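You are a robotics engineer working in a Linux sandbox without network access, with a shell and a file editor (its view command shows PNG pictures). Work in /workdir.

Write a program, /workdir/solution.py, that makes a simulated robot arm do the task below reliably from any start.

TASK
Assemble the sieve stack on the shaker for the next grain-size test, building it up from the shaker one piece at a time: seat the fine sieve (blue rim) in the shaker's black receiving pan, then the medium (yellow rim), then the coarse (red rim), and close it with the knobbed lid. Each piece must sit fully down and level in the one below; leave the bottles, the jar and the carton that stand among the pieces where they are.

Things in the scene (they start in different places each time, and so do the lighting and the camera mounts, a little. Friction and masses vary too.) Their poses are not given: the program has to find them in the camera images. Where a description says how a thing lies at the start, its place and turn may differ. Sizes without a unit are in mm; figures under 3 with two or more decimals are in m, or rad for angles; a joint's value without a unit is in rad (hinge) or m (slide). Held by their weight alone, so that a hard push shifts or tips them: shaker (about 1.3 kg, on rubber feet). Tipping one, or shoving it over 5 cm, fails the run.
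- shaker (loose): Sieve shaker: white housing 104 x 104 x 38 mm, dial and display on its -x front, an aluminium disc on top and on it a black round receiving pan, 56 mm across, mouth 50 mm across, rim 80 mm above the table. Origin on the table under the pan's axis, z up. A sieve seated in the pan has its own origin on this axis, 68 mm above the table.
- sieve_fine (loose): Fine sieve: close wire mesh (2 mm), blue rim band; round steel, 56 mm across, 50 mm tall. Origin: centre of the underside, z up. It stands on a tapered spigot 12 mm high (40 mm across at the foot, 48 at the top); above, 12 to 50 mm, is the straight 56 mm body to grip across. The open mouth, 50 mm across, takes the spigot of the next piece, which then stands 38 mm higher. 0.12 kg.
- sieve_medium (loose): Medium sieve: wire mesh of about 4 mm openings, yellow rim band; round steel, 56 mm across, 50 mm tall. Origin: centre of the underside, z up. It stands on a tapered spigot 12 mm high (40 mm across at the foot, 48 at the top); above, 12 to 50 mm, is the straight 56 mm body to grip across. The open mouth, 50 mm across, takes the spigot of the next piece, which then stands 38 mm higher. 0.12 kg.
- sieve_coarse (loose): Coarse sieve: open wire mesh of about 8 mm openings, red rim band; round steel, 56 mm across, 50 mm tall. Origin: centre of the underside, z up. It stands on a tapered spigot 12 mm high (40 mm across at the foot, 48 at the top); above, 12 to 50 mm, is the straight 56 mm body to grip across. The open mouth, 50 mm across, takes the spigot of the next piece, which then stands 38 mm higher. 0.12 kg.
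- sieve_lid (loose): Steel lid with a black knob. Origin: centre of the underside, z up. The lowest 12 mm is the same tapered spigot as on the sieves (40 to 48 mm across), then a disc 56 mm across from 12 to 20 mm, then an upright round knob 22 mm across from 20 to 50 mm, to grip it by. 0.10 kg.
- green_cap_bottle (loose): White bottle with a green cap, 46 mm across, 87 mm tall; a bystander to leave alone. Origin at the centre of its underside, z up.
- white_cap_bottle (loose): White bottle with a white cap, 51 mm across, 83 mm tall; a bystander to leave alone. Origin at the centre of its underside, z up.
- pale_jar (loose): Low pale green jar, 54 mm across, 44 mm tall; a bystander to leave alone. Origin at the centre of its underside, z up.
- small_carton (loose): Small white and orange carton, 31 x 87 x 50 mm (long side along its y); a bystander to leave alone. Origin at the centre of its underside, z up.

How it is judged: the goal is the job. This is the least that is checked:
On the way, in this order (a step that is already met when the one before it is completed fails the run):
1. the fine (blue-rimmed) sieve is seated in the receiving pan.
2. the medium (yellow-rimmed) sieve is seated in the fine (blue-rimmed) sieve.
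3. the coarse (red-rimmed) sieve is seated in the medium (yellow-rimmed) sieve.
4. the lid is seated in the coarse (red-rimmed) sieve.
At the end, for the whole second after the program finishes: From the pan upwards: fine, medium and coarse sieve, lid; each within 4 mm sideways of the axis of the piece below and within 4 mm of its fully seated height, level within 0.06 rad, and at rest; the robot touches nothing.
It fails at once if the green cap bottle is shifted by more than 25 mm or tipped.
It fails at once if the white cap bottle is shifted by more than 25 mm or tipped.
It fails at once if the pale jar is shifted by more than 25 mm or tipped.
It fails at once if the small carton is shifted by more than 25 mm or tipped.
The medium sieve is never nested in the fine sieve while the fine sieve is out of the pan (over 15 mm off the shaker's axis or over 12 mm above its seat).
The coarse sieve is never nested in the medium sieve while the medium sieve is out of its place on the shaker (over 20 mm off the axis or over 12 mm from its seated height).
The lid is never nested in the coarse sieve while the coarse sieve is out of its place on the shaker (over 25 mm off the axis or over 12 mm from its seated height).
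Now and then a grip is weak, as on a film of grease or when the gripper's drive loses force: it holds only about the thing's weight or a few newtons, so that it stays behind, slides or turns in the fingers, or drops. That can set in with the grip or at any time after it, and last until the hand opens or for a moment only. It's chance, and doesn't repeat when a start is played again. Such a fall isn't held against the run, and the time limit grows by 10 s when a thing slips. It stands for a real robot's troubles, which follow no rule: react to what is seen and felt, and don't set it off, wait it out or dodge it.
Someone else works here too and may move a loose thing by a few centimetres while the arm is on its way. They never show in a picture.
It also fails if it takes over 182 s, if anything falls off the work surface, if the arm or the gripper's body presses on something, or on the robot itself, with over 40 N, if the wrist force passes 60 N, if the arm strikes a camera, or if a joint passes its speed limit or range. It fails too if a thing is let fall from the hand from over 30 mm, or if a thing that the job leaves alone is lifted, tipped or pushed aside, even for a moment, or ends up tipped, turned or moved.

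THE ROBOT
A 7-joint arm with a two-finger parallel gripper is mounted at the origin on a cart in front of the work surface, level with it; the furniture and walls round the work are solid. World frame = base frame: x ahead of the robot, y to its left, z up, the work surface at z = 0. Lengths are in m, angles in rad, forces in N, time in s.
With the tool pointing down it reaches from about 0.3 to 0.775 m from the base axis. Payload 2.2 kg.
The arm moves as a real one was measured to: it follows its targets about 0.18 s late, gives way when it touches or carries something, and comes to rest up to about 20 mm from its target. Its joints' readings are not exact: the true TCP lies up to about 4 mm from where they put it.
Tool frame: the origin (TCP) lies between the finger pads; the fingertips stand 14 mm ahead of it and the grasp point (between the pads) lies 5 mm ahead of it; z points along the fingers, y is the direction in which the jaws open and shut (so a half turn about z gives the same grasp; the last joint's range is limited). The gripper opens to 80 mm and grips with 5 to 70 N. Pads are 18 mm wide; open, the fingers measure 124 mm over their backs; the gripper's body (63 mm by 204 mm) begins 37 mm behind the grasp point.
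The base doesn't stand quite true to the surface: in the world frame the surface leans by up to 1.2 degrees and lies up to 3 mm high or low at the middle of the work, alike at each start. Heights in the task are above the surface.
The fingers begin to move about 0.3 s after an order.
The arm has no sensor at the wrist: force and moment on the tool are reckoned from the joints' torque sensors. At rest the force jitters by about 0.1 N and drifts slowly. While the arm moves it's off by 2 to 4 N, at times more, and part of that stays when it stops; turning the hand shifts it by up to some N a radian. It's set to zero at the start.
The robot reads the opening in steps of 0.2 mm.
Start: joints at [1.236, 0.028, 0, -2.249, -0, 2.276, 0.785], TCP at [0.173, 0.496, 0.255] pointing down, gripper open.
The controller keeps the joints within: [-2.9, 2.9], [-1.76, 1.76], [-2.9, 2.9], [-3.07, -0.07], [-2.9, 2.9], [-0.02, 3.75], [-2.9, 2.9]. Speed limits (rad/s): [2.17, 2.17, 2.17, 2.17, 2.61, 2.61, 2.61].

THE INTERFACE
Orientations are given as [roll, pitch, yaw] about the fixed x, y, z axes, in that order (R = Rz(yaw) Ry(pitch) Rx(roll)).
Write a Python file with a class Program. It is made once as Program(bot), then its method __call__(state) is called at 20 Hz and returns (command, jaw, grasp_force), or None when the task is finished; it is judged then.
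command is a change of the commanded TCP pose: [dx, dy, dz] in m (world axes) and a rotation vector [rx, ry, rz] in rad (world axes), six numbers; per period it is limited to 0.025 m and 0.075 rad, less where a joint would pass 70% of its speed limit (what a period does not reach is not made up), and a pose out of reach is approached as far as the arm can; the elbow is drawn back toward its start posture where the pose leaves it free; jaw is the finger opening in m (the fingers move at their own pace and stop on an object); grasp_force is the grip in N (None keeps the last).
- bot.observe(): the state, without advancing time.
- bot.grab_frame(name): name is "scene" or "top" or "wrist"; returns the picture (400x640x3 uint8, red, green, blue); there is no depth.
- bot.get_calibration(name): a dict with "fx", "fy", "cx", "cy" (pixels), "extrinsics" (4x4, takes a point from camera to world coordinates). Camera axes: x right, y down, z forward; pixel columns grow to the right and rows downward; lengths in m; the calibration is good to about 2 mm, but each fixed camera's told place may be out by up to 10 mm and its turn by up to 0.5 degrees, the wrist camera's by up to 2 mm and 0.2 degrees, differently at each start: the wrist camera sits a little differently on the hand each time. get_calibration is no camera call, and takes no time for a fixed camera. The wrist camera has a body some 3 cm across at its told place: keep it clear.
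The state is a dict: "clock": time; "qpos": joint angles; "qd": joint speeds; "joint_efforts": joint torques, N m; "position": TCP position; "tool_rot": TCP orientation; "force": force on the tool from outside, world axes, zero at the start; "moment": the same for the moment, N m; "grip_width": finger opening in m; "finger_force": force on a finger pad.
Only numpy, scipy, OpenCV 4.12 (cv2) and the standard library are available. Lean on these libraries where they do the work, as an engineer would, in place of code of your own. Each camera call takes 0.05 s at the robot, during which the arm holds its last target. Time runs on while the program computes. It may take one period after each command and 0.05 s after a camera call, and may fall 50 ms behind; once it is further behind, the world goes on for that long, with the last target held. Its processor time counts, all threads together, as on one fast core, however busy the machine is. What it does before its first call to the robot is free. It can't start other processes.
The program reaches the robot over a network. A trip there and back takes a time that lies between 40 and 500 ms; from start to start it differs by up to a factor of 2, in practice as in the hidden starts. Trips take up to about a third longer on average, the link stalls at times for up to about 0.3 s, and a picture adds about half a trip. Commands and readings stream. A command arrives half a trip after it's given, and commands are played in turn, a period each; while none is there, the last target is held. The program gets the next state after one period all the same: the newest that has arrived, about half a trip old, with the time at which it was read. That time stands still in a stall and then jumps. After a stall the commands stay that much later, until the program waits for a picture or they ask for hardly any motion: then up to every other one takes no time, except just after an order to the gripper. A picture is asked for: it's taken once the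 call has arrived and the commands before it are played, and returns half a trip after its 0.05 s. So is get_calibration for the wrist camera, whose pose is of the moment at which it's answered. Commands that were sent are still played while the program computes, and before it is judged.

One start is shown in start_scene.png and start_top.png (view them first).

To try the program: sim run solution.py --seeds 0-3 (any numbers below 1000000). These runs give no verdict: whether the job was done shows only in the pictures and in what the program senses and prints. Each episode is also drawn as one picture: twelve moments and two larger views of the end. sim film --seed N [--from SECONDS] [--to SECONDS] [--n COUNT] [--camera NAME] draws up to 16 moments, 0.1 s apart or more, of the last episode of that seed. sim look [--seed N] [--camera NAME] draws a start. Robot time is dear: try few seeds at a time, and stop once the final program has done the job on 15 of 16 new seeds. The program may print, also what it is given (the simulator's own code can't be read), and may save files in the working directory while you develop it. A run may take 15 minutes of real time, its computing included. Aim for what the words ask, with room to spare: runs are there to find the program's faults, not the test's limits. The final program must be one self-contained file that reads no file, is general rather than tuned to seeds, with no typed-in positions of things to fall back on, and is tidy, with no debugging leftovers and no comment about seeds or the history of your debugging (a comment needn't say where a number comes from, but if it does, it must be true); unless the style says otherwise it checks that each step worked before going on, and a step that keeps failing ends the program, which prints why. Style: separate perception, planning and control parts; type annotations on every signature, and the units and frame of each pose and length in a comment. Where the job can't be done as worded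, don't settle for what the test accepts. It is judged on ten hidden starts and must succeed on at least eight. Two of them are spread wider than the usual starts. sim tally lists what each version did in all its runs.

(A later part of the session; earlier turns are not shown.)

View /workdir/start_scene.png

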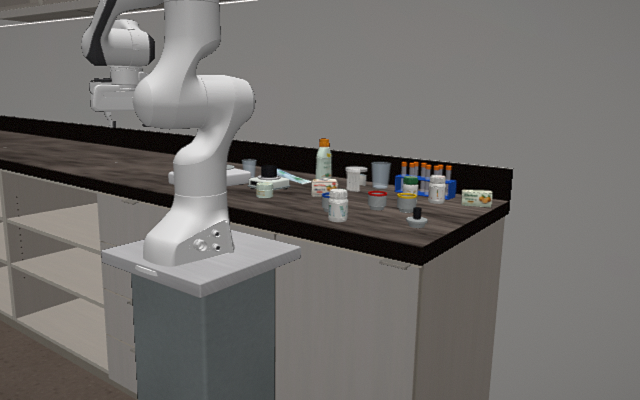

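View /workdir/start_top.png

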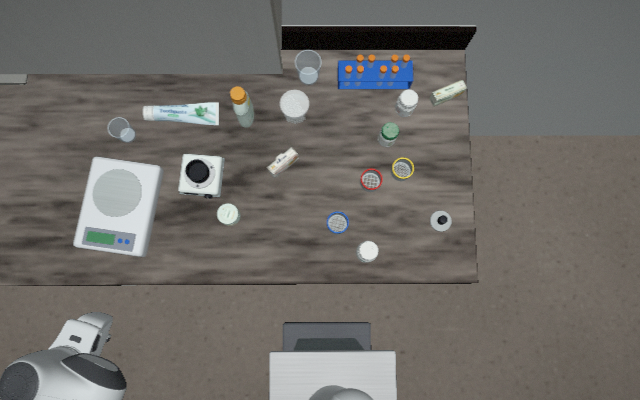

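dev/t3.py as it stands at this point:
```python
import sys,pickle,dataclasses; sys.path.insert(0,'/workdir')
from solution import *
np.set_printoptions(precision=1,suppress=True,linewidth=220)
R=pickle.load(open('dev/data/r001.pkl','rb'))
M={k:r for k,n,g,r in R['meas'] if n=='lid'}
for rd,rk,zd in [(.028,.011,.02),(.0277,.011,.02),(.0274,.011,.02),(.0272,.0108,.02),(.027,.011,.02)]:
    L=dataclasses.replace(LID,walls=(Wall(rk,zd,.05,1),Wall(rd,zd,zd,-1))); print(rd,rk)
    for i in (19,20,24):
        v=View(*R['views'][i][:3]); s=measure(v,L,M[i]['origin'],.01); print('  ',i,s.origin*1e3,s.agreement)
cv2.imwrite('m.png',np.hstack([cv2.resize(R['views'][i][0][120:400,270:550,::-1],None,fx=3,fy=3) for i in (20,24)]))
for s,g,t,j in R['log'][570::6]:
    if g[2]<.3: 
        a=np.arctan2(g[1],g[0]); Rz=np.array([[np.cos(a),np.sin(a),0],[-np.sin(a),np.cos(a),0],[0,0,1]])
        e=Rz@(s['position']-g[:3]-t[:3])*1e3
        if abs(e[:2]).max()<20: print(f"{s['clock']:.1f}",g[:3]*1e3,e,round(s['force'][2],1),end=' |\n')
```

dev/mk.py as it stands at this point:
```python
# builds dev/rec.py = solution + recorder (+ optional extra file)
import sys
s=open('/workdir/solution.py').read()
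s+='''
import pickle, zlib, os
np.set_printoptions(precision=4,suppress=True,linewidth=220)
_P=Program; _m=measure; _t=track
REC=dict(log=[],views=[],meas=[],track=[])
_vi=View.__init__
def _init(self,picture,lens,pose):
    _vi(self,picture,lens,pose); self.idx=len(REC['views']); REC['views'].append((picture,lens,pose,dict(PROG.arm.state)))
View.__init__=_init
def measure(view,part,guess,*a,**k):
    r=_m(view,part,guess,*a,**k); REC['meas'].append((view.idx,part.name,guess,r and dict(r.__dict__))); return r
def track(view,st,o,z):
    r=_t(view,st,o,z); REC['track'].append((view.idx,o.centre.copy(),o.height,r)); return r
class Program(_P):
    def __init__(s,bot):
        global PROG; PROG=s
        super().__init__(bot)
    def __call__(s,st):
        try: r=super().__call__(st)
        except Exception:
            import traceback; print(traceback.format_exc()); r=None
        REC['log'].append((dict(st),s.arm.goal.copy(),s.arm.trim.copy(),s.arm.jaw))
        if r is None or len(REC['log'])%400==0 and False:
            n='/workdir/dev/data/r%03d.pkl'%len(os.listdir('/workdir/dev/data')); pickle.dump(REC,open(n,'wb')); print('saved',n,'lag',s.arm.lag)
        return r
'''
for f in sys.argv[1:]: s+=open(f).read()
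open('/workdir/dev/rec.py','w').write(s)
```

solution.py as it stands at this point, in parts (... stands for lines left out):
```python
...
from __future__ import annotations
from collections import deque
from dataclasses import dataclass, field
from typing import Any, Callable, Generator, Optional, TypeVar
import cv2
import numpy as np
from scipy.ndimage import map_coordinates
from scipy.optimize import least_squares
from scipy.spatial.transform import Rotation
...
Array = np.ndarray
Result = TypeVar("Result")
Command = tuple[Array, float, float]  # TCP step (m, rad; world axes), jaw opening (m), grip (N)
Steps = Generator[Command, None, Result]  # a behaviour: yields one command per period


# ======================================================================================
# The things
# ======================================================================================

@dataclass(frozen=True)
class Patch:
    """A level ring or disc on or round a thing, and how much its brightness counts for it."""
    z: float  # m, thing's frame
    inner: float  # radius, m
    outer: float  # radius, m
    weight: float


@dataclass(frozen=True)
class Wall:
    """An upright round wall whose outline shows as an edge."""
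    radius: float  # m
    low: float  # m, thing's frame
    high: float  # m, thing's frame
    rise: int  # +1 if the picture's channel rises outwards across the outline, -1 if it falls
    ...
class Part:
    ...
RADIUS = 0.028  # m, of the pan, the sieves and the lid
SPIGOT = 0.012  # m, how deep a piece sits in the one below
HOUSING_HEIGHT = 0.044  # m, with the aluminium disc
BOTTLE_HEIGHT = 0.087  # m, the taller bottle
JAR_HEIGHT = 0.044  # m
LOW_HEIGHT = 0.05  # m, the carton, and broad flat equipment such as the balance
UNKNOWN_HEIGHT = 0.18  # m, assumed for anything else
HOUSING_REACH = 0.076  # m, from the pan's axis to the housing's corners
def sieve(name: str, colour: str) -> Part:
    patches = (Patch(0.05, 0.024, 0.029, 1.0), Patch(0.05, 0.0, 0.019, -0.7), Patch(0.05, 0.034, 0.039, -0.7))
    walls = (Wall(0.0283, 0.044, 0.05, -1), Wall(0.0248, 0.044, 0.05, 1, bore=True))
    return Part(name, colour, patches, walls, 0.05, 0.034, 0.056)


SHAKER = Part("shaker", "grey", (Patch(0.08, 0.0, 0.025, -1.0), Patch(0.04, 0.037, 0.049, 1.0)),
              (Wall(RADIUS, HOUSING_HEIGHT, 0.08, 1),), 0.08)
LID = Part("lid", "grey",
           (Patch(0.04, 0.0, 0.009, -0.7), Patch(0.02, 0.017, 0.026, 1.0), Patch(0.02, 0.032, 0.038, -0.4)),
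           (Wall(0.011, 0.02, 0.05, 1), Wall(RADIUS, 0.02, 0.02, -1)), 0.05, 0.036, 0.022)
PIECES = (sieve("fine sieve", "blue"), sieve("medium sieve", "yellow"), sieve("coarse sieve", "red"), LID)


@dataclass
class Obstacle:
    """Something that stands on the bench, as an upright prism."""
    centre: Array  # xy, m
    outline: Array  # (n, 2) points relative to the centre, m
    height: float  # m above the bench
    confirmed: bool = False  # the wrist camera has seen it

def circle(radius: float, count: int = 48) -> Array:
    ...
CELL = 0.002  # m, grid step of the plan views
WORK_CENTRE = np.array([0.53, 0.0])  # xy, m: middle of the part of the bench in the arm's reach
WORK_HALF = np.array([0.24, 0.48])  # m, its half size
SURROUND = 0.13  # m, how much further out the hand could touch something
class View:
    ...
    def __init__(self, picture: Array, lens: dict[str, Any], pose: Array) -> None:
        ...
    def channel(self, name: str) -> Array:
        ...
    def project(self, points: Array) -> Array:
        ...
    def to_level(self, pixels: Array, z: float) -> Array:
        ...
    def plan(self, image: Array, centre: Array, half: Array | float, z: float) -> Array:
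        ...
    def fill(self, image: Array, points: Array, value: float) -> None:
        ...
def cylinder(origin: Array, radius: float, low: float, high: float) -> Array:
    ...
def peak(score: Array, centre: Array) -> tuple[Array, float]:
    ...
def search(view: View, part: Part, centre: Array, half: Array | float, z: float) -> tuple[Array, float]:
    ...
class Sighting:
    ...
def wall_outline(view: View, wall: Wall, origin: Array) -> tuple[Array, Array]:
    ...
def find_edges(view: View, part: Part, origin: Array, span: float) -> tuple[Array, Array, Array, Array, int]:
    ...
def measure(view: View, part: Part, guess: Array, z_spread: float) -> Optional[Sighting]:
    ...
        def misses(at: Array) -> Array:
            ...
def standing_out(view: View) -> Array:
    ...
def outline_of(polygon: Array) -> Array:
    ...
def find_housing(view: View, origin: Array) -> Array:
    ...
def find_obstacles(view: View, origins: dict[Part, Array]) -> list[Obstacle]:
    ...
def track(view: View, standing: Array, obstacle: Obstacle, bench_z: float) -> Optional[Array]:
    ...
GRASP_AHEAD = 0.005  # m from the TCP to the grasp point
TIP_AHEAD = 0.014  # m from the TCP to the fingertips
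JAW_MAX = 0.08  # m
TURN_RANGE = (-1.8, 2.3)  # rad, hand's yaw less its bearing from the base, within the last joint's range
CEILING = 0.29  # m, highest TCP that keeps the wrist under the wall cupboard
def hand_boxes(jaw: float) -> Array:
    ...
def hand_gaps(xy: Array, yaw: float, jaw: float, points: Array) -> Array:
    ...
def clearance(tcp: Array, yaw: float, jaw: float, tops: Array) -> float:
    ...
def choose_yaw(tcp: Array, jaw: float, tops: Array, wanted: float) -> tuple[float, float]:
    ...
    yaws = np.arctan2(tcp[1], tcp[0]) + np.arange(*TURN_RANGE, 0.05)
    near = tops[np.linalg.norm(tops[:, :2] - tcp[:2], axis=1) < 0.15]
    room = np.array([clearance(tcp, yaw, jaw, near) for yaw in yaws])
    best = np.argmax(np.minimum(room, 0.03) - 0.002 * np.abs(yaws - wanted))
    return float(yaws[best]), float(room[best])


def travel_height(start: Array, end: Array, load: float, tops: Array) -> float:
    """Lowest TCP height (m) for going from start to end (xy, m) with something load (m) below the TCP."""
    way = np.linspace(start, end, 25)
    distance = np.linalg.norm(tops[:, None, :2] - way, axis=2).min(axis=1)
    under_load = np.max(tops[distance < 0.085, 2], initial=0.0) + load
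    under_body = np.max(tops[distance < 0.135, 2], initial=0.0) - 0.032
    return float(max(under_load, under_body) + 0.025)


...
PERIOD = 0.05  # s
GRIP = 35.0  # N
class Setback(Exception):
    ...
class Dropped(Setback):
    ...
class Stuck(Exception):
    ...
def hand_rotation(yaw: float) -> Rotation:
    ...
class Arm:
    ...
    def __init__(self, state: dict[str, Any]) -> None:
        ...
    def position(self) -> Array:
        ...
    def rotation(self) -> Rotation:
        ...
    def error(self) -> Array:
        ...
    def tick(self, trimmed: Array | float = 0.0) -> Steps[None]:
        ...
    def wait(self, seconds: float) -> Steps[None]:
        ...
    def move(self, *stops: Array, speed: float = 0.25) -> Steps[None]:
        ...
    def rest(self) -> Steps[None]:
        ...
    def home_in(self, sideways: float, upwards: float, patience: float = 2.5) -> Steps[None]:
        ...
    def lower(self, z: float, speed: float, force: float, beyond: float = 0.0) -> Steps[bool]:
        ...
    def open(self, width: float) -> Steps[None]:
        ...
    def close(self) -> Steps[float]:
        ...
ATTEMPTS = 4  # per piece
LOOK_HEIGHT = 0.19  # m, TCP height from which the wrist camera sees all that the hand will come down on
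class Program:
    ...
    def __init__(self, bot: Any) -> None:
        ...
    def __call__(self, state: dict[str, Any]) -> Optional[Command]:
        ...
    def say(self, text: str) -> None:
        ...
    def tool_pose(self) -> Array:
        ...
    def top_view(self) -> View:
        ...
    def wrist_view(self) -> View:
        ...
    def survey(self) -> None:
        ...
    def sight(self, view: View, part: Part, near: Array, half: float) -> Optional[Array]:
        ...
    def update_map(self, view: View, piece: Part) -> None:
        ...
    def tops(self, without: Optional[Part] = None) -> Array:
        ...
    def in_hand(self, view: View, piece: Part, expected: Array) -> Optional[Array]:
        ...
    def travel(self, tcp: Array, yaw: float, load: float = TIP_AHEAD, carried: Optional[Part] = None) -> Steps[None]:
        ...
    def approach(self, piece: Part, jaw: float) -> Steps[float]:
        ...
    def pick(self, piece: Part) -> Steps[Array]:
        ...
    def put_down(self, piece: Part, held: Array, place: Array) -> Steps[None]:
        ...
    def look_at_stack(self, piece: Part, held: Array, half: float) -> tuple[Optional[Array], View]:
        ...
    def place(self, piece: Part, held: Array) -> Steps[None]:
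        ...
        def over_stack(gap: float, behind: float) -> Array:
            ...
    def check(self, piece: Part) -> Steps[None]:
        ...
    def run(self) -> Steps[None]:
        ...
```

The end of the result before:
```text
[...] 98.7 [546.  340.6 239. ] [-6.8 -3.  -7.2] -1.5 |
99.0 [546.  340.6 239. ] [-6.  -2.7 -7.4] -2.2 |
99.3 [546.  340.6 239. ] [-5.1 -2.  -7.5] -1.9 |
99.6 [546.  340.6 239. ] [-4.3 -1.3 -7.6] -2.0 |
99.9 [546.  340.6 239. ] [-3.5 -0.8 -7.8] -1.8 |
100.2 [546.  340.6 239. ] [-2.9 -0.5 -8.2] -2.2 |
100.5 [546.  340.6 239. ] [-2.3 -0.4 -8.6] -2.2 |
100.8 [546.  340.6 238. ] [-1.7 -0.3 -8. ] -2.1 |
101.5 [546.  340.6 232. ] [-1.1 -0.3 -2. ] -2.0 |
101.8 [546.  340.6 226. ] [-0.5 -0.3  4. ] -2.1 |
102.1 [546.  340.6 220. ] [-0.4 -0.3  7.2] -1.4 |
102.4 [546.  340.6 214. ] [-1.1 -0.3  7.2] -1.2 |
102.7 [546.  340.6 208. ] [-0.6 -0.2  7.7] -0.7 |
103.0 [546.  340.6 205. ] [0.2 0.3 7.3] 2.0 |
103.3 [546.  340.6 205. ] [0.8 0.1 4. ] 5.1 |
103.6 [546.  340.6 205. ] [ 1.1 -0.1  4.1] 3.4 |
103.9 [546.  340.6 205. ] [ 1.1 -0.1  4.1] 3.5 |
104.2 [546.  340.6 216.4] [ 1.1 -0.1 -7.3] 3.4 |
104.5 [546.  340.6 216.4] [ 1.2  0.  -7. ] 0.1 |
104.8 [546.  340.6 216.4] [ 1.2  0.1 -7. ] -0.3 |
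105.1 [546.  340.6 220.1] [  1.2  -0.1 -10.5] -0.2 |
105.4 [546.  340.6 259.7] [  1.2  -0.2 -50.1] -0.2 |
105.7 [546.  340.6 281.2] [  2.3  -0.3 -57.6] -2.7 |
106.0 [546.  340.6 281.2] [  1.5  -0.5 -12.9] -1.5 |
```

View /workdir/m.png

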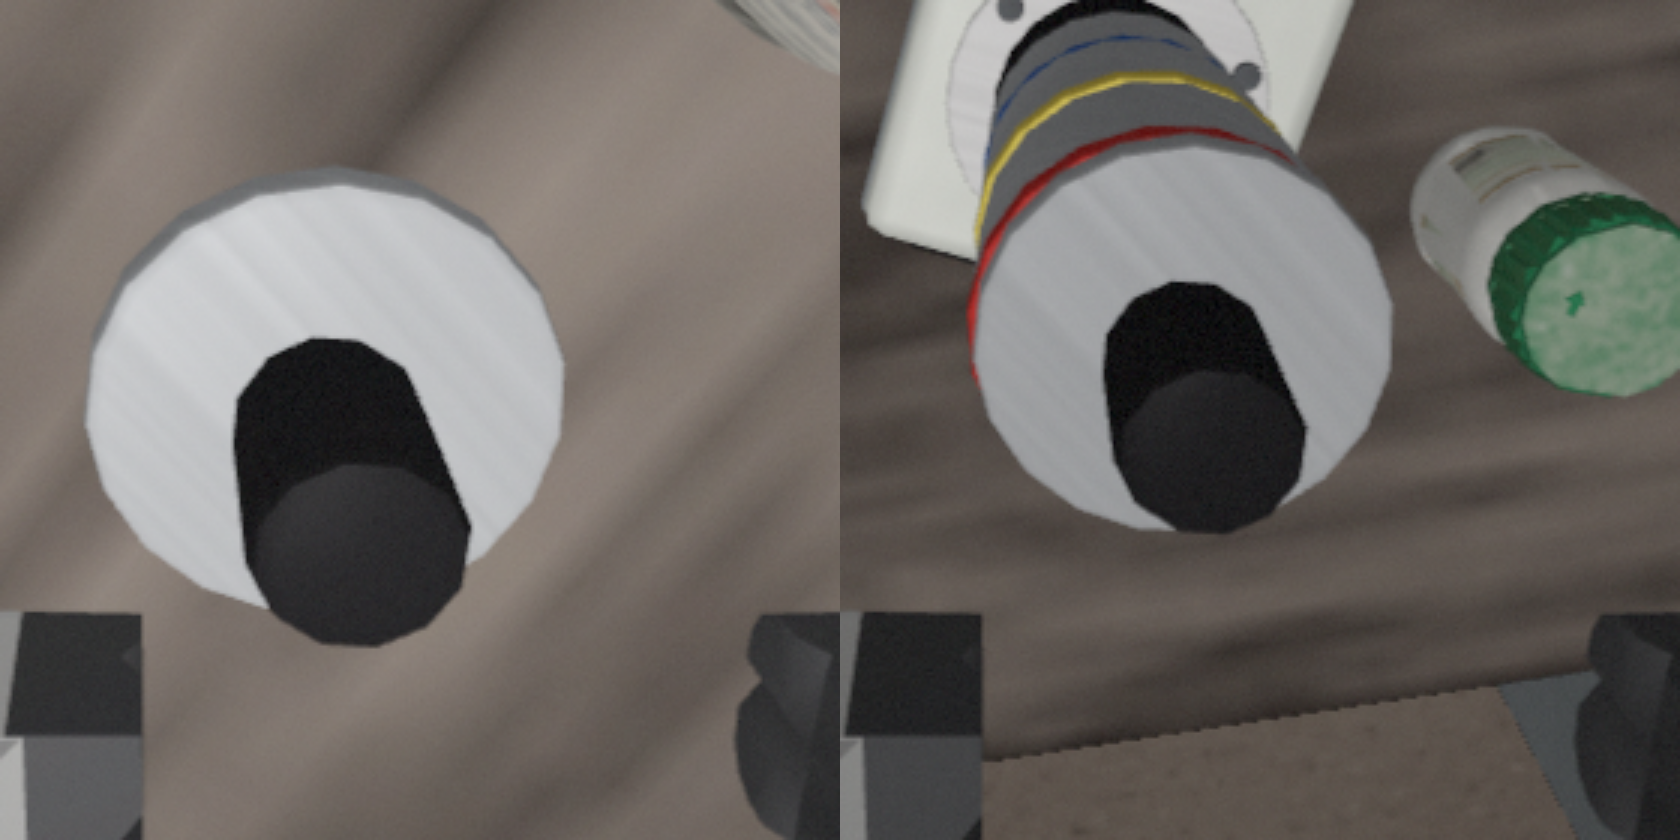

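```bash
cd /workdir; ls dev dev/data; wc -l solution.py; cat > dev/t4.py <<'E'
import sys,pickle,dataclasses; sys.path.insert(0,'/workdir')
from solution import *
np.set_printoptions(precision=1,suppress=True,linewidth=220)
R=pickle.load(open('dev/data/r001.pkl','rb'))
M={k:r for k,n,g,r in R['meas'] if n=='lid'}
for i in (19,20,24,21):
    v=View(*R['views'][i][:3])
    for w in LID.walls:
        L=dataclasses.replace(LID,walls=(w,)); s=measure(v,L,M[i]['origin'],.03); print(i,w.radius,s and (s.origin*1e3,s.agreement))
for rd,rk,zd,zk in [(.0277,.0107,.02,.05),(.0275,.0107,.02,.05),(.0277,.0105,.02,.05),(.0277,.0107,.018,.05),(.0277,.0107,.018,.048),(.0277,.0107,.02,.048),(.0274,.0105,.02,.049)]:
    L=dataclasses.replace(LID,walls=(Wall(rk,zd,zk,1),Wall(rd,zd,zd,-1))); print(rd,rk,zd,zk,end=': ')
    for i in (19,20,24,21):
        v=View(*R['views'][i][:3]); s=measure(v,L,M[i]['origin'],.01); print(s.origin*1e3,round(s.agreement,2),end=' ')
    print()
E
python3 dev/t4.py
```

```text
dev:
data
looks
mk.py
p1.py
p2.py
probe.py
rec.py
show.py
t1.py
t2.py
t3.py
tri.py

dev/data:
probe.pkl
r001.pkl
812 solution.py
19 0.011 (array([616.9, -72.5, -13.1]), 1.0)
19 0.028 (array([619.4, -75. ,  -3.4]), 1.0)
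20 0.011 (array([617.2, -69.1,  -5.4]), 1.0)
20 0.028 (array([619.7, -71.7,  -0.7]), 0.8472222222222222)
24 0.011 (array([542.8, 339.5, 171.3]), 0.9722222222222222)
24 0.028 (array([546.6, 339.4, 177.9]), 0.9166666666666666)
21 0.011 (array([620. , -67.7,   8. ]), 1.0)
21 0.028 (array([625.9, -72. ,  17.3]), 0.7222222222222222)
0.0277 0.0107 0.02 0.05: [619.8 -75.   -1.7] 0.96 [620.1 -71.8   0.4] 0.78 [546.9 339.6 178.9] 0.81 [627.  -72.9  21. ] 0.74 
0.0275 0.0107 0.02 0.05: [620.2 -75.3  -0.2] 0.92 [620.4 -72.1   1. ] 0.74 [547.3 339.7 179.8] 0.78 [627.3 -73.2  21.7] 0.74 
0.0277 0.0105 0.02 0.05: [620.  -75.1  -1. ] 0.99 [620.2 -71.9   0.8] 0.85 [547.  339.6 179.3] 0.92 [626.9 -72.9  20.5] 0.75 
0.0277 0.0107 0.018 0.05: [619.7 -75.   -0.8] 0.87 [619.7 -71.4   0.2] 0.67 [546.6 339.6 179.5] 0.67 [626.9 -72.9  22.9] 0.75 
0.0277 0.0107 0.018 0.048: [619.8 -75.    0.3] 0.96 [620.1 -71.8   2.4] 0.78 [546.9 339.6 180.9] 0.81 [626.9 -72.9  22.9] 0.75 
0.0277 0.0107 0.02 0.048: [619.9 -75.1  -0.5] 1.0 [620.4 -71.9   2.4] 0.84 [547.2 339.7 180.7] 0.91 [627.  -72.9  21. ] 0.74 
0.0274 0.0105 0.02 0.049: [620.5 -75.5   1.7] 0.99 [620.8 -72.4   2.8] 0.87 [547.8 339.7 181.5] 0.92 [627.5 -73.3  21.8] 0.75
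```

```bash
cd /workdir; python3 - <<'E'
s=open('solution.py').read()
s=s[:s.index('def travel_height')]
s=s.replace("(Wall(0.011, 0.02, 0.05, 1), Wall(RADIUS, 0.02, 0.02, -1))","(Wall(0.0105, 0.02, 0.049, 1), Wall(0.0274, 0.02, 0.02, -1))")
s+='''def choose_route(start: Array, end: Array, avoid: Array) -> Array:
    """Points (n, 2), m, from start to end (xy, m): short, round the points to avoid, over the bench, in reach."""
    share = np.linspace(0, 1, 31)[:, None]
    across = (end - start)[::-1] * [-1, 1]
    routes = [start + share * (end - start) + bow * np.sin(np.pi * share) * across
              for bow in np.linspace(-0.4, 0.4, 17)]

    def cost(route: Array) -> float:
        reach = np.linalg.norm(route, axis=1)
        gap = np.min(np.linalg.norm(route[:, None] - avoid[::2, :2], axis=2), axis=1, initial=1.0)
        outside = (np.maximum(np.abs(route - WORK_CENTRE) - WORK_HALF + [0.08, 0.14], 0).sum(axis=1) * (len(avoid) > 0)
                   + np.maximum(0.36 - reach, 0) + np.maximum(reach - 0.72, 0))
        weight = 1 + 4 * np.clip(1 - gap / 0.06, 0, 1) + 100 * outside
        return float(np.linalg.norm(np.diff(route, axis=0), axis=1) @ weight[1:])

    return min(routes, key=cost)


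def plan_travel(start: Array, end: Array, load: float, tops: Array, carrying: bool) -> Array:
    """Stops (n, 4) from start to end (TCP xyz in m, yaw in rad) over the tops, with load (m) below the TCP."""
    route = choose_route(start[:2], end[:2], tops if carrying else tops[:0])
    distance = np.linalg.norm(route[:, None] - tops[:, :2], axis=2)
    needed = np.maximum(np.where(distance < 0.085, tops[:, 2], 0.0).max(axis=1) + load,
                        np.where(distance < 0.135, tops[:, 2], 0.0).max(axis=1) - 0.032) + 0.028
    needed[[0, -1]] = np.maximum(needed[[0, -1]], [start[2], end[2]])
    heights = needed.copy()
    for _ in range(400):  # a taut string over the needed heights
        heights[1:-1] = np.maximum(needed[1:-1], (heights[:-2] + heights[2:]) / 2)
    yaws = np.linspace(start[3], end[3], len(route))
    return np.vstack([np.column_stack([route, np.minimum(heights, CEILING), yaws]), end])


# ======================================================================================
# Control
# ======================================================================================

PERIOD = 0.05  # s
GRIP = 35.0  # N
SPEEDS = np.array([0.32, 0.32, 0.2, 1.1])  # m/s along x, y, z and rad/s in yaw
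SAG = 0.006  # m by which friction in the joints leaves the hand short, towards the base, on its way down


class Setback(Exception):
    """A step did not work and can be tried again."""


class Stuck(Exception):
    """The job cannot go on."""


def hand_rotation(yaw: float) -> Rotation:
    """Tool to world, pointing down with this yaw (rad)."""
    return Rotation.from_euler("xyz", [np.pi, 0.0, yaw])


class Arm:
    """Leads the hand along a reference, and trims the commands by the error with which the arm follows."""

    def __init__(self, state: dict[str, Any]) -> None:
        self.state = state
        self.goal = np.append(state["position"], state["tool_rot"][2])  # reference: TCP xyz (m), yaw (rad)
        self.trim = np.zeros(6)  # added to the reference: m and rotation vector in rad, world axes
        self.sent = (self.position, hand_rotation(self.goal[3]))  # the pose commanded so far
        self.jaw = JAW_MAX  # m
        self.holding: Optional[float] = None  # m, the opening at which a piece is held
        self.lag = 0.5  # s from a command until its effect is read
        self.fresh = True  # the last period brought a new reading

    @property
    def position(self) -> Array:
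        """TCP xyz, m."""
        return np.array(self.state["position"])

    @property
    def rotation(self) -> Rotation:
        """Tool to world."""
        return Rotation.from_euler("xyz", self.state["tool_rot"])

    def error(self) -> Array:
        """Reference less reading: m and rotation vector in rad, world axes."""
        turn = hand_rotation(self.goal[3]) * self.rotation.inv()
        return np.append(self.goal[:3] - self.position, turn.as_rotvec())

    def tick(self, trimmed: Array | float = 0.0) -> Steps[None]:
        """One period; trimmed says (0 or 1, per axis) whether the error is worked off."""
        limit = np.repeat([0.025, 0.08], 3)
        gain = trimmed * self.fresh * 0.6 * PERIOD / self.lag
        self.trim = np.clip(self.trim + gain * self.error(), -limit, limit)
        position = self.goal[:3] + self.trim[:3]
        rotation = Rotation.from_rotvec(self.trim[3:]) * hand_rotation(self.goal[3])
        step = np.append(position - self.sent[0], (rotation * self.sent[1].inv()).as_rotvec())
        self.sent = (position, rotation)
        clock = self.state["clock"]
        yield step, self.jaw, GRIP
        self.fresh = self.state["clock"] > clock
        if self.holding is not None and self.state["grip_width"] < self.holding - 0.008:
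            self.holding = None
            raise Setback("it slipped out of the fingers")

    def wait(self, seconds: float) -> Steps[None]:
        for _ in range(round(seconds / PERIOD)):
            yield from self.tick()

    def move(self, *stops: Array, sag: Optional[float] = None) -> Steps[None]:
        """Moves through the stops (TCP xyz in m, yaw in rad), rounding the corners.

        If sag (m) is given, the trim starts afresh with that much away from the base.
        """
        path = np.vstack([self.goal, *stops])
        times = np.append(0, np.cumsum(np.linalg.norm(np.diff(path, axis=0) / SPEEDS, axis=1) + 1e-6))
        window = np.hanning(13 if times[-1] > 0.05 else 5)[1:-1]
        ticks = np.arange(-len(window) + 2, times[-1] / PERIOD + len(window)) * PERIOD
        goals = np.column_stack([np.convolve(np.interp(ticks, times, axis), window / window.sum(), "valid")
                                 for axis in path.T])
        old = new = self.trim
        if sag is not None:
            new = np.append(sag * path[-1, :2] / np.hypot(*path[-1, :2]), np.zeros(4))
        for count, goal in enumerate(goals, 1):
            self.goal, self.trim = goal, old + (new - old) * min(count / min(10, len(goals)), 1)
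            yield from self.tick()

    def shift(self, z: float, xy: Optional[Array] = None, sag: Optional[float] = None) -> Steps[None]:
        """Moves straight to TCP height z (m), and to xy (m) if given, without turning."""
        yield from self.move(np.array([*(self.goal[:2] if xy is None else xy), z, self.goal[3]]), sag=sag)

    def rest(self) -> Steps[None]:
        """Waits until the arm has played its commands and stands all but still."""
        yield from self.wait(self.lag - 0.3)
        recent: deque[Array] = deque(maxlen=3)
        for _ in range(30):
            yield from self.tick()
            if self.fresh:
                recent.append(np.append(self.position, 0.1 * self.error()[3:]))
            if len(recent) == 3 and np.ptp(recent, axis=0).max() < 0.0008:
                return

    def home_in(self, sideways: float, upwards: float, patience: float) -> Steps[None]:
        """Trims until the TCP is within the tolerances (m) of the reference, for at most patience (s)."""
        for _ in range(round(patience / PERIOD)):
            error = self.error()
            if np.hypot(*error[:2]) < sideways and abs(error[2]) < upwards and np.abs(error[3:]).max() < 0.03:
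                return
            yield from self.tick(1.0)

    def lower(self, z: float, speed: float, force: float) -> Steps[bool]:
        """Goes straight down at speed (m/s) to TCP height z (m); True if that force (N) stops it."""
        before = self.state["force"][2]
        recent = deque([before] * 3, maxlen=3)
        all_but_height = np.array([1.0, 1.0, 0.0, 1.0, 1.0, 1.0])
        waited = 0.0
        while waited < self.lag:
            step = min(speed * PERIOD, self.goal[2] - z)
            self.goal = self.goal - [0.0, 0.0, step, 0.0]
            waited += PERIOD * (step < 1e-6 and self.fresh)
            yield from self.tick(all_but_height)
            recent.append(self.state["force"][2])
            if min(recent) - before > force:
                return True
        return False

    def release(self, width: float) -> Steps[None]:
        """Stops pressing down and opens the fingers to width (m)."""
        self.holding, self.jaw = None, width
        yield from self.shift(max(self.goal[2], self.position[2] - 0.002))
        for _ in range(50):
            if self.state["grip_width"] > width - 0.008:
                return
            yield from self.tick()

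    def close(self) -> Steps[float]:
        """Closes the fingers; returns the opening (m) at which they stop."""
        opening, self.jaw = self.state["grip_width"], 0.0
        widths = deque([opening], maxlen=4)
        for _ in range(70):
            yield from self.tick()
            if self.fresh:
                widths.append(self.state["grip_width"])
            if widths[-1] < opening - 0.004 and np.ptp(widths) < 0.0005:
                break
        return float(widths[-1])


# ======================================================================================
# The job
# ======================================================================================

ATTEMPTS = 5  # per piece
LOOK_HEIGHT = 0.19  # m, TCP height from which the wrist camera sees all that the hand will come down on


def jaw_for(piece: Part) -> float:
    """The opening (m) with which the fingers go round the piece."""
    return min(piece.grip_width + 0.028, JAW_MAX)


def bearing(point: Array) -> float:
    """Direction (rad) of a world point (m) from the arm's base."""
    return float(np.arctan2(point[1], point[0]))


class Bench:
    """What is known of where things stand."""

    def __init__(self, view: View) -> None:
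        """Maps the bench from a picture of the top camera."""
        self.origins: dict[Part, Array] = {}  # xyz, m
        for part in (SHAKER, *PIECES):
            self.origins[part], score = search(view, part, WORK_CENTRE, WORK_HALF, 0.0)
            if score < 0.15:
                raise Stuck(f"the {part.name} is not to be seen")
        self.housing = find_housing(view, self.origins[SHAKER])  # outline about the shaker's origin, m
        self.obstacles = find_obstacles(view, self.origins)
        self.stack: list[Part] = [SHAKER]
        self.level = 0.0  # m, height of the bench where it was last measured
        self.unconfirmed: list[Part | Obstacle] = [*self.origins, *self.obstacles]  # seen by the top camera only
        self.top_errors: list[Array] = []  # xy, m: the wrist camera's place of a thing less the top camera's
        self.top_error = np.zeros(2)  # xy, m: their median, by which unconfirmed things have been corrected

    @property
    def base(self) -> Part:
        """The part that takes the next piece."""
        return self.stack[-1]

    @property
    def seat(self) -> Array:
        """Origin (xyz, m) of the next piece once it is seated."""
        return self.origins[self.base] + [0.0, 0.0, self.base.height - SPIGOT]

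    def place_of(self, thing: Part | Obstacle) -> Array:
        """The thing's xy (m), as a view that can be written to."""
        return self.origins[thing][:2] if isinstance(thing, Part) else thing.centre

    def confirm(self, thing: Part | Obstacle, seen: Array) -> None:
        """Takes over where (xy or xyz, m) the wrist camera saw a thing, and learns the top camera's error from it."""
        if thing in self.unconfirmed:
            self.unconfirmed.remove(thing)
            error = seen[:2] - self.place_of(thing) + self.top_error
            if np.linalg.norm(error) < 0.025:
                self.top_errors.append(error)
                change = np.median(self.top_errors, axis=0) - self.top_error
                self.top_error = self.top_error + change
                for other in self.unconfirmed:
                    self.place_of(other)[:] += change
        if isinstance(thing, Part):
            self.origins[thing] = seen.copy()
        else:
            thing.centre = seen.copy()

    def find(self, view: View, part: Part, near: Array, half: float) -> bool:
        """Looks for the upright part within half (m) of near (xyz, m) and notes where it is."""
        guess, score = search(view, part, near[:2], half, near[2])
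        seen = measure(view, part, guess, 0.01) if score > 0.1 else None
        if seen is None or seen.share < 0.45 or seen.agreement < 0.6 or abs(seen.origin[2] - near[2]) > 0.025:
            return False
        self.confirm(part, seen.origin)
        return True

    def update_round(self, view: View, piece: Part) -> None:
        """Corrects the places of all that stands round the piece, as far as the wrist picture shows it."""
        here = self.origins[piece]
        if here[2] < 0.02:
            self.level = float(here[2])
        for part, origin in self.origins.items():
            if part is not piece and part not in self.stack[:-1] and np.linalg.norm(origin[:2] - here[:2]) < 0.19:
                self.find(view, part, origin, 0.05)
        standing = standing_out(view)
        for obstacle in self.obstacles:
            small = obstacle.height <= BOTTLE_HEIGHT and np.abs(obstacle.outline).max() < 0.06
            if small and np.linalg.norm(obstacle.centre - here[:2]) < 0.19:
                xy = track(view, standing, obstacle, self.level)
                if xy is not None:
                    self.confirm(obstacle, xy)

    def tops(self, without: Optional[Part] = None) -> Array:
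        """Points (n, 3), m, along the top edges of everything on the bench."""
        edges = [(o.centre + o.outline, self.level + o.height) for o in self.obstacles]
        edges.append((self.seat[:2] + self.housing, self.level + HOUSING_HEIGHT))
        edges += [(origin[:2] + circle(RADIUS), origin[2] + part.height) for part, origin in self.origins.items()
                  if part is not without and part not in self.stack[:-1]]
        return np.vstack([np.insert(points, 2, z, axis=1) for points, z in edges])


class Program:
    """Finds, picks, seats and checks one piece after the other."""

    def __init__(self, bot: Any) -> None:
        self.bot = bot
        self.lenses = {name: bot.get_calibration(name) for name in ("top", "wrist")}
        self.arm = Arm(bot.observe())
        self.mount = np.linalg.inv(self.tool_pose()) @ self.lenses["wrist"]["extrinsics"]  # camera to tool, m
        self.parked = self.arm.goal.copy()  # TCP xyz (m), yaw (rad), out of the top camera's way
        self.bench: Bench
        self.steps = self.run()

    def __call__(self, state: dict[str, Any]) -> Optional[Command]:
        self.arm.state = state
        return next(self.steps, None)

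    def say(self, text: str) -> None:
        print(f"{self.arm.state['clock']:6.1f} s  {text}")

    # ---- looking ----

    def tool_pose(self) -> Array:
        """4x4, tool to world, m."""
        pose = np.eye(4)
        pose[:3, :3], pose[:3, 3] = self.arm.rotation.as_matrix(), self.arm.position
        return pose

    def top_view(self) -> View:
        return View(self.bot.grab_frame("top"), self.lenses["top"], self.lenses["top"]["extrinsics"])

    def wrist_view(self) -> View:
        """A wrist picture with the fingers masked out."""
        picture = self.bot.grab_frame("wrist")
        self.arm.state = self.bot.observe()
        tool = self.tool_pose()
        view = View(picture, self.lenses["wrist"], tool @ self.mount)
        gap = self.arm.state["grip_width"] / 2 - 0.002
        for side in (-1, 1):
            corners = np.array([[x, side * y, z, 1.0] for x in (-0.012, 0.012)
                                for y, z in ((gap, 0.016), (gap + 0.018, 0.016), (gap, -0.02), (gap + 0.03, -0.02))])
            view.fill(view.clear, (corners @ tool.T)[:, :3], 0.0)
        return view

    def look_past(self, piece: Part, held: Array) -> tuple[Optional[Array], View]:
        """Measures the held piece, last seen at held or slid down from there (origin, m, tool frame).

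        Returns its origin (m, tool frame; None if it is askew or gone) and the picture with it masked out.
        """
        view, arm = self.wrist_view(), self.arm
        origin = arm.position + arm.rotation.apply(held)
        best = Sighting(origin, 0.0, 0.0)
        for slid in (0.0, 0.006, 0.012, 0.018):
            seen = measure(view, piece, origin - [0.0, 0.0, slid], 0.01)
            if seen is not None and seen.agreement > best.agreement:
                best = seen
            if best.agreement > 0.7:
                break
        body = cylinder(best.origin, RADIUS + 0.001, SPIGOT, 0.02 if piece is LID else piece.height)
        view.fill(view.clear, np.vstack([body, cylinder(best.origin, 0.021, 0.0, SPIGOT)]), 0.0)
        now = arm.rotation.inv().apply(best.origin - arm.position)
        upright = best.agreement > 0.55 and np.linalg.norm(now[:2] - held[:2]) < 0.005 and now[2] > held[2] - 0.007
        return (now if upright else None), view

    # ---- picking ----

    def travel(self, tcp: Array, yaw: float, piece: Optional[Part] = None, load: float = TIP_AHEAD) -> Steps[None]:
        """Up, over and down to tcp (xyz, m) and yaw (rad), with the piece, if any, reaching load (m) below the TCP."""
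        stops = plan_travel(self.arm.goal, np.append(tcp, yaw), load, self.bench.tops(piece), piece is not None)
        yield from self.arm.move(stops, sag=0.0)
        yield from self.arm.rest()

    def approach(self, piece: Part) -> Steps[float]:
        """Hovers over the piece; returns the yaw (rad) with which the hand has room to come down on it."""
        bench, lift = self.bench, np.array([0.0, 0.0, piece.grip_z + GRASP_AHEAD])
        for _ in range(4):
            origin = bench.origins[piece].copy()
            yaw, _ = choose_yaw(origin + lift, jaw_for(piece), bench.tops(piece), bearing(origin))
            yield from self.travel(np.append(origin[:2], np.clip(origin[2] + 0.13, LOOK_HEIGHT, CEILING)), yaw)
            view = self.wrist_view()
            if not bench.find(view, piece, origin, 0.08):
                raise Setback("it is not where it was seen")
            bench.update_round(view, piece)
            better, room = choose_yaw(bench.origins[piece] + lift, jaw_for(piece), bench.tops(piece), yaw)
            if np.linalg.norm(bench.origins[piece][:2] - origin[:2]) < 0.025 and abs(better - yaw) < 0.4:
                if room < -0.006:
                    raise Setback(f"the hand lacks {-room * 1000:.0f} mm of room to reach it")
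                return better
        raise Setback("it will not keep still")

    def pick(self, piece: Part) -> Steps[Array]:
        """Grasps the piece; returns its origin in the tool frame (m)."""
        arm, bench = self.arm, self.bench
        arm.jaw = jaw_for(piece)
        yaw = yield from self.approach(piece)
        origin = bench.origins[piece].copy()
        yield from arm.move(np.array([*origin[:2], arm.goal[2], yaw]),
                            np.array([*origin[:2], origin[2] + piece.height + TIP_AHEAD + 0.02, yaw]), sag=SAG)
        yield from arm.rest()
        yield from arm.home_in(0.004, 0.008, 1.0)
        found = bench.find(self.wrist_view(), piece, origin, 0.05)
        if not found or np.linalg.norm(bench.origins[piece][:2] - origin[:2]) > 0.01:
            raise Setback("it has been moved")
        origin = bench.origins[piece]
        yield from arm.shift(arm.goal[2], origin[:2])
        if (yield from arm.lower(origin[2] + piece.grip_z + GRASP_AHEAD, 0.045, 7.0)):
            raise Setback("the hand touched something on the way down")
        yield from arm.home_in(0.002, 0.004, 1.5)
        width = yield from arm.close()
        if abs(width - piece.grip_width) > 0.004:
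            yield from arm.release(jaw_for(piece))
            raise Setback(f"the fingers closed to {width * 1000:.0f} mm")
        arm.holding = width
        return arm.rotation.inv().apply(origin - arm.position) * [1, 0, 1]

    def put_back(self, piece: Part, held: Array, taken: Array) -> Steps[None]:
        """Sets the piece (origin at held, m, tool frame) down where the TCP took it (xyz in m, yaw in rad)."""
        arm = self.arm
        if np.linalg.norm(arm.goal[:2] - taken[:2]) > 0.005:
            yield from self.travel(taken[:3] + [0.0, 0.0, 0.035], taken[3], piece, held[2] + 0.015)
        yield from arm.lower(taken[2] - 0.004, 0.03, 6.0)
        yield from arm.release(jaw_for(piece))

    # ---- seating ----

    def line_up(self, piece: Part, held: Array) -> Steps[Optional[Array]]:
        """Brings the piece just above its seat; returns its origin (m, tool frame), or None if that fails."""
        arm, bench = self.arm, self.bench
        wanted = bearing(bench.seat) + np.clip(arm.goal[3] - bearing(bench.seat), -0.5, 0.5)
        yaw, _ = choose_yaw(bench.seat + [0.0, 0.0, held[2]], JAW_MAX, bench.tops(piece), wanted)

        def tcp_for(gap: float, behind: float) -> Array:
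            """TCP xyz (m) with the piece's foot gap (m) above the stack's rim and behind (m) it along the hand's x."""
            return bench.seat + [0.0, 0.0, SPIGOT + gap] - hand_rotation(yaw).apply(held + [behind, 0.0, 0.0])

        behind = 0.045  # m; from here the camera sees the whole rim past the piece
        for _ in range(4):
            yield from self.travel(tcp_for(0.03, behind), yaw, piece, held[2])
            held, view = self.look_past(piece, held)
            if held is None:
                return None
            if not bench.find(view, bench.base, bench.origins[bench.base], 0.08):
                behind = 0.09 if behind < 0.09 else 0.02
                continue
            target = tcp_for(0.012, 0.0)
            yield from arm.move(np.array([*target[:2], arm.goal[2], yaw]), np.append(target, yaw), sag=SAG)
            yield from arm.rest()
            yield from arm.home_in(0.002, 0.006, 2.5)
            held, view = self.look_past(piece, held)
            if held is None:
                return None
            rim = measure(view, bench.base, bench.origins[bench.base], 0.0003)
            if rim and rim.agreement > 0.7 and np.linalg.norm(rim.origin - bench.origins[bench.base]) < 0.005:
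                bench.origins[bench.base] = rim.origin
                yield from arm.shift(max(arm.goal[2], tcp_for(0.008, 0.0)[2]), tcp_for(0.0, 0.0)[:2])
                return held
        return None

    def place(self, piece: Part, held: Array) -> Steps[None]:
        """Carries the piece (origin at held, m, tool frame) to the stack and presses it into its seat."""
        arm, bench = self.arm, self.bench
        taken = arm.goal.copy()
        yield from arm.shift(taken[2] + 0.028, sag=0.0)
        yield from arm.rest()
        now, _ = self.look_past(piece, held)
        trouble = "it slid in the fingers"
        if now is not None and now[2] - held[2] < 0.006:
            for _ in range(3):
                held, now = now, (yield from self.line_up(piece, now))
                if now is None:
                    trouble = "it could not be lined up with its seat"
                    break
                seated_z = bench.seat[2] + now[2]
                if (yield from arm.lower(seated_z - 0.011, 0.025, 10.0)):
                    yield from arm.wait(arm.lag)
                self.say(f"DBG held {now*1e3} high {(arm.position[2] - seated_z)*1e3:.1f} err {arm.error()*1e3}")
                if arm.position[2] < seated_z + 0.005:
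                    bench.origins[piece] = bench.seat
                    yield from arm.release(jaw_for(piece))
                    return
                trouble = "it sticks above its seat"
        yield from self.put_back(piece, held, taken)
        raise Setback(trouble)

    def is_seated(self, piece: Part) -> Steps[bool]:
        """Looks down on the stack and tells whether the piece sits in its seat."""
        arm, bench = self.arm, self.bench
        seat = bench.seat
        above = np.append(seat[:2], min(seat[2] + piece.height + TIP_AHEAD + 0.04, CEILING))
        if np.linalg.norm(arm.goal[:2] - seat[:2]) < 0.015:
            yield from arm.shift(above[2], sag=0.0)
            yield from arm.rest()
        else:
            yield from self.travel(above, arm.goal[3])
        if not bench.find(self.wrist_view(), piece, seat, 0.04):
            return False
        off = bench.origins[piece] - seat
        self.say(f"DBG off {off*1e3}")
        return bool(np.hypot(*off[:2]) < 0.005 and abs(off[2]) < 0.004)

    def recover(self, piece: Part) -> Steps[bool]:
        """Withdraws after a setback and finds the piece again; True if it has ended up seated."""
        arm, bench = self.arm, self.bench
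        lost_at = arm.position
        near_stack = np.linalg.norm(lost_at[:2] - bench.seat[:2]) < 0.06
        yield from arm.shift(min(max(arm.goal[2] + 0.04, LOOK_HEIGHT, near_stack * (bench.seat[2] + 0.11)), CEILING), sag=0.0)
        yield from arm.release(JAW_MAX)
        if near_stack:
            bench.origins[piece] = np.append(lost_at[:2], bench.level)
            if (yield from self.is_seated(piece)):
                return True
            if bench.origins[piece][2] > 0.03:
                return False
        yield from arm.rest()
        if bench.find(self.wrist_view(), piece, np.append(lost_at[:2], bench.level), 0.15):
            return False
        yield from self.travel(self.parked[:3], self.parked[3])
        origin, score = search(self.top_view(), piece, WORK_CENTRE, WORK_HALF, bench.level)
        if score < 0.15:
            raise Stuck(f"the {piece.name} is nowhere to be seen standing upright")
        bench.origins[piece] = origin + np.append(bench.top_error, 0.0)
        return False

    def add(self, piece: Part) -> Steps[None]:
        """Puts the piece on the stack."""
        for _ in range(ATTEMPTS):
            try:
                held = yield from self.pick(piece)
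                yield from self.place(piece, held)
                if (yield from self.is_seated(piece)):
                    return
                raise Setback("it does not sit in its seat")
            except Setback as setback:
                self.say(f"{piece.name}: {setback}")
            if (yield from self.recover(piece)):
                return
        raise Stuck(f"the {piece.name} could not be seated in {ATTEMPTS} attempts")

    def run(self) -> Steps[None]:
        try:
            asked = self.bot.observe()["clock"]
            view = self.top_view()
            self.arm.lag = float(np.clip(self.bot.observe()["clock"] - asked + 0.2, 0.5, 0.85))
            self.bench = Bench(view)
            for piece in PIECES:
                yield from self.add(piece)
                self.bench.stack.append(piece)
                self.say(f"{piece.name} seated")
        except Stuck as reason:
            self.say(f"giving up: {reason}")
'''
s=s.replace("@dataclass\nclass Obstacle","@dataclass(eq=False)\nclass Obstacle").replace("    confirmed: bool = False  # the wrist camera has seen it\n","")
open('solution.py','w').write(s)
m=open('dev/mk.py').read()
m=m.replace("'/workdir/dev/data/r%03d.pkl'%len(os.listdir('/workdir/dev/data'))","'/workdir/dev/data/r%d.pkl'%(zlib.crc32(REC['views'][0][0].tobytes())%9000+1000)")
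m=m.replace("class Program(_P):","_cy=choose_yaw\ndef choose_yaw(*a):\n    r=_cy(*a)\n    if r[1]<0.02: print('room',round(r[1]*1e3,1),'yaw',round(r[0],2))\n    return r\nclass Program(_P):")
open('dev/mk.py','w').write(m)
E
python3 dev/mk.py; time sim run dev/rec.py --seeds 1-4
```

```text
seed 1: ran (79.83 s, 0.59 s of it while the program computed)
  peaks (forces smoothed over 0.04 s; joint_speed as a share of its limit): {'wrist_N': 12.55, 'joint_speed': 0.39}
  printed:
      17.5 s  DBG held [-0.9777 -1.6057 42.2988] high -0.1 err [ -0.4107  -0.6069 -10.9454  -1.0884   4.0472   1.3719]
      19.8 s  DBG off [ 0.9738 -0.4197  2.1712]
      19.8 s  fine sieve seated
      38.3 s  DBG held [-1.1013 -0.6795 41.2484] high -0.4 err [ -0.0988   0.4443 -10.6253  -1.0886  -7.3946  -1.758 ]
      40.7 s  DBG off [ 0.6036 -1.0414 -0.4706]
      40.7 s  medium sieve seated
      56.3 s  DBG held [-1.0188 -1.706  43.6912] high -1.2 err [-3.0057  1.0649 -9.7903 -0.6547 -0.1863 -1.1164]
      58.7 s  DBG off [ 0.8033 -0.6259  0.8423]
      58.7 s  coarse sieve seated
      76.0 s  DBG held [ 2.6701 -2.3206 36.2468] high 4.7 err [ -4.9829   0.9503 -15.6886  -0.2524   8.3214  -1.8429]
      78.4 s  DBG off [ 0.0947 -2.3221 -0.1741]
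      78.4 s  lid seated
    saved /workdir/dev/data/r6658.pkl lag 0.55
seed 2: stopped at 192.01 s: out of time (192.01 s, 0.73 s of it while the program computed)
  peaks (forces smoothed over 0.04 s; joint_speed as a share of its limit): {'wrist_N': 12.81, 'joint_speed': 0.45}; upsets: ['sieve_fine was moved 19 mm at 3.9 s']
  printed:
      20.1 s  DBG held [-0.8453  0.3254 41.8534] high -0.2 err [ -0.3225  -1.0912 -10.8229  -2.4821  -0.7966  -0.0472]
      22.8 s  DBG off [0.9883 0.3763 2.3033]
      22.8 s  fine sieve seated
      40.7 s  DBG held [-1.0714 -0.2187 42.4222] high -1.7 err [-0.6358  0.0737 -9.2985 -0.8311 -3.026  -0.5381]
      43.5 s  DBG off [ 0.8231 -0.8933  0.87  ]
      43.5 s  medium sieve seated
      56.0 s  coarse sieve: it slid in the fingers
      75.5 s  DBG held [ 0.1071  0.2296 40.7085] high -1.0 err [-3.0199 -0.026  -9.9732 -0.094  -2.2124 -0.5839]
      78.2 s  DBG off [-2.2216  1.4865 -0.885 ]
      78.2 s  coarse sieve seated
      95.1 s  DBG held [ 2.5687 -1.5031 37.6815] high 5.7 err [ -4.6577   0.7809 -16.727    1.0973   5.9431   0.5417]
     101.5 s  DBG held [ 2.4104 -0.8029 37.9759] high 5.4 err [ -5.6659   0.5355 -16.4185  -1.39     9.9206   0.2725]
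     107.9 s  DBG held [ 2.381  -0.8195 38.0661] high 5.5 err [ -5.5696   0.3609 -16.4679  -2.7442   9.5405   0.9757]
     113.6 s  lid: it sticks above its seat
     132.7 s  DBG held [ 2.2201 -1.4516 37.5245] high 5.9 err [ -4.506    0.1547 -16.9402  -1.2453   4.0812  -3.1755]
     139.1 s  DBG held [ 1.9795 -0.7051 37.9674] high 5.4 err [ -5.5282   0.4297 -16.4075  -0.2539   8.5672   0.1092]
     145.5 s  DBG held [ 2.094 -0.856 37.865] high 5.5 err [ -5.5098   0.3733 -16.5218  -1.5484   8.699    0.1506]
     151.3 s  lid: it sticks above its seat
     170.2 s  DBG held [ 2.2151 -1.436  37.7777] high 5.9 err [ -4.4101   0.1615 -16.8703  -1.2621   3.9273  -3.0509]
     176.6 s  DBG held [ 2.0414 -0.7171 38.1087] high 5.6 err [ -5.5612   0.4323 -16.5789  -0.4414   8.8281   0.1963]
     183.0 s  DBG held [ 2.1048 -0.8403 38.0587] high 5.5 err [ -5.3069   0.3263 -16.4874  -1.8167   8.7632   0.642 ]
     188.8 s  lid: it sticks above its seat
seed 3: ran (157.76 s, 0.67 s of it while the program computed)
  peaks (forces smoothed over 0.04 s; joint_speed as a share of its limit): {'wrist_N': 12.16, 'joint_speed': 0.44}; upsets: ['sieve_fine was moved 25 mm at 3.9 s']
  printed:
      23.3 s  DBG held [-0.8789  0.7796 41.8289] high -0.5 err [  0.9371  -0.7278 -10.5189   0.7367  -7.346   -0.8286]
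      26.2 s  DBG off [ 0.7362 -0.2853  0.8387]
      26.2 s  fine sieve seated
      43.7 s  DBG held [-0.3664 -0.2291 45.6339] high -0.1 err [ -1.7865   0.5008 -10.92     0.3749  -7.5309  -2.1431]
      46.6 s  DBG off [ 1.7183 -0.2666  0.8035]
      46.6 s  medium sieve seated
      65.6 s  DBG held [-0.1398  0.2049 42.0867] high -0.7 err [  0.7546   0.2122 -10.3385   1.0106  -8.9232  -4.5515]
      68.5 s  DBG off [ 0.3938 -1.4553 -0.0344]
      68.5 s  coarse sieve seated
      92.4 s  DBG held [ 2.2247 -0.6504 36.2907] high 5.0 err [  0.7517  -0.5692 -15.9775  -0.0749  -2.1287   0.6255]
      95.3 s  lid: it does not sit in its seat
    room -11.2 yaw 0.08
     107.5 s  lid: it is not where it was seen
    room -30.6 yaw -0.26
     119.6 s  lid: it is not where it was seen
    room -30.9 yaw 0.14
     133.2 s  lid: it is not where it was seen
    room -30.9 yaw 0.14
     146.7 s  lid: it is not where it was seen
     155.6 s  giving up: the lid could not be seated in 5 attempts
    saved /workdir/dev/data/r4933.pkl lag 0.7250000000000001
seed 4: ran (93.78 s, 0.67 s of it while the program computed)
  peaks (forces smoothed over 0.04 s; joint_speed as a share of its limit): {'wrist_N': 15.09, 'joint_speed': 0.52}
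  printed:
      22.1 s  DBG held [-0.3056  1.1985 42.9255] high -1.2 err [-1.5855 -1.0288 -9.7537  3.0471  1.5389 -1.5562]
      25.1 s  DBG off [1.5002 1.1041 2.0658]
      25.1 s  fine sieve seated
      43.7 s  DBG held [-0.7196  0.165  41.7809] high -1.6 err [-1.2456 -1.1104 -9.4366  0.8018 -2.6562 -0.9445]
      46.7 s  DBG off [-0.859  -0.1423  0.1551]
      46.7 s  medium sieve seated
    room 18.0 yaw 0.21
      64.6 s  DBG held [-0.7849  0.9528 43.3909] high -2.7 err [-3.97   -1.8816 -8.2801 -0.1651  1.6693  0.0464]
      67.5 s  DBG off [0.4825 0.8367 0.0309]
      67.5 s  coarse sieve seated
      89.3 s  DBG held [ 2.0216 -0.8579 37.6594] high 4.0 err [ -5.1435  -1.9725 -15.0249  -2.5925   9.1829  -1.1577]
      92.2 s  DBG off [ 3.345  -0.5891 -0.7058]
      92.2 s  lid seated
    saved /workdir/dev/data/r7270.pkl lag 0.7417
seed 1 drawn, picture: /workdir/pics/film_6_1.png
seed 2 drawn, picture: /workdir/pics/film_6_2.png
seed 3 drawn, picture: /workdir/pics/film_6_3.png
seed 4 drawn, picture: /workdir/pics/film_6_4.png
4 run

real	4m55.238s
user	0m0.027s
sys	0m0.008s
```

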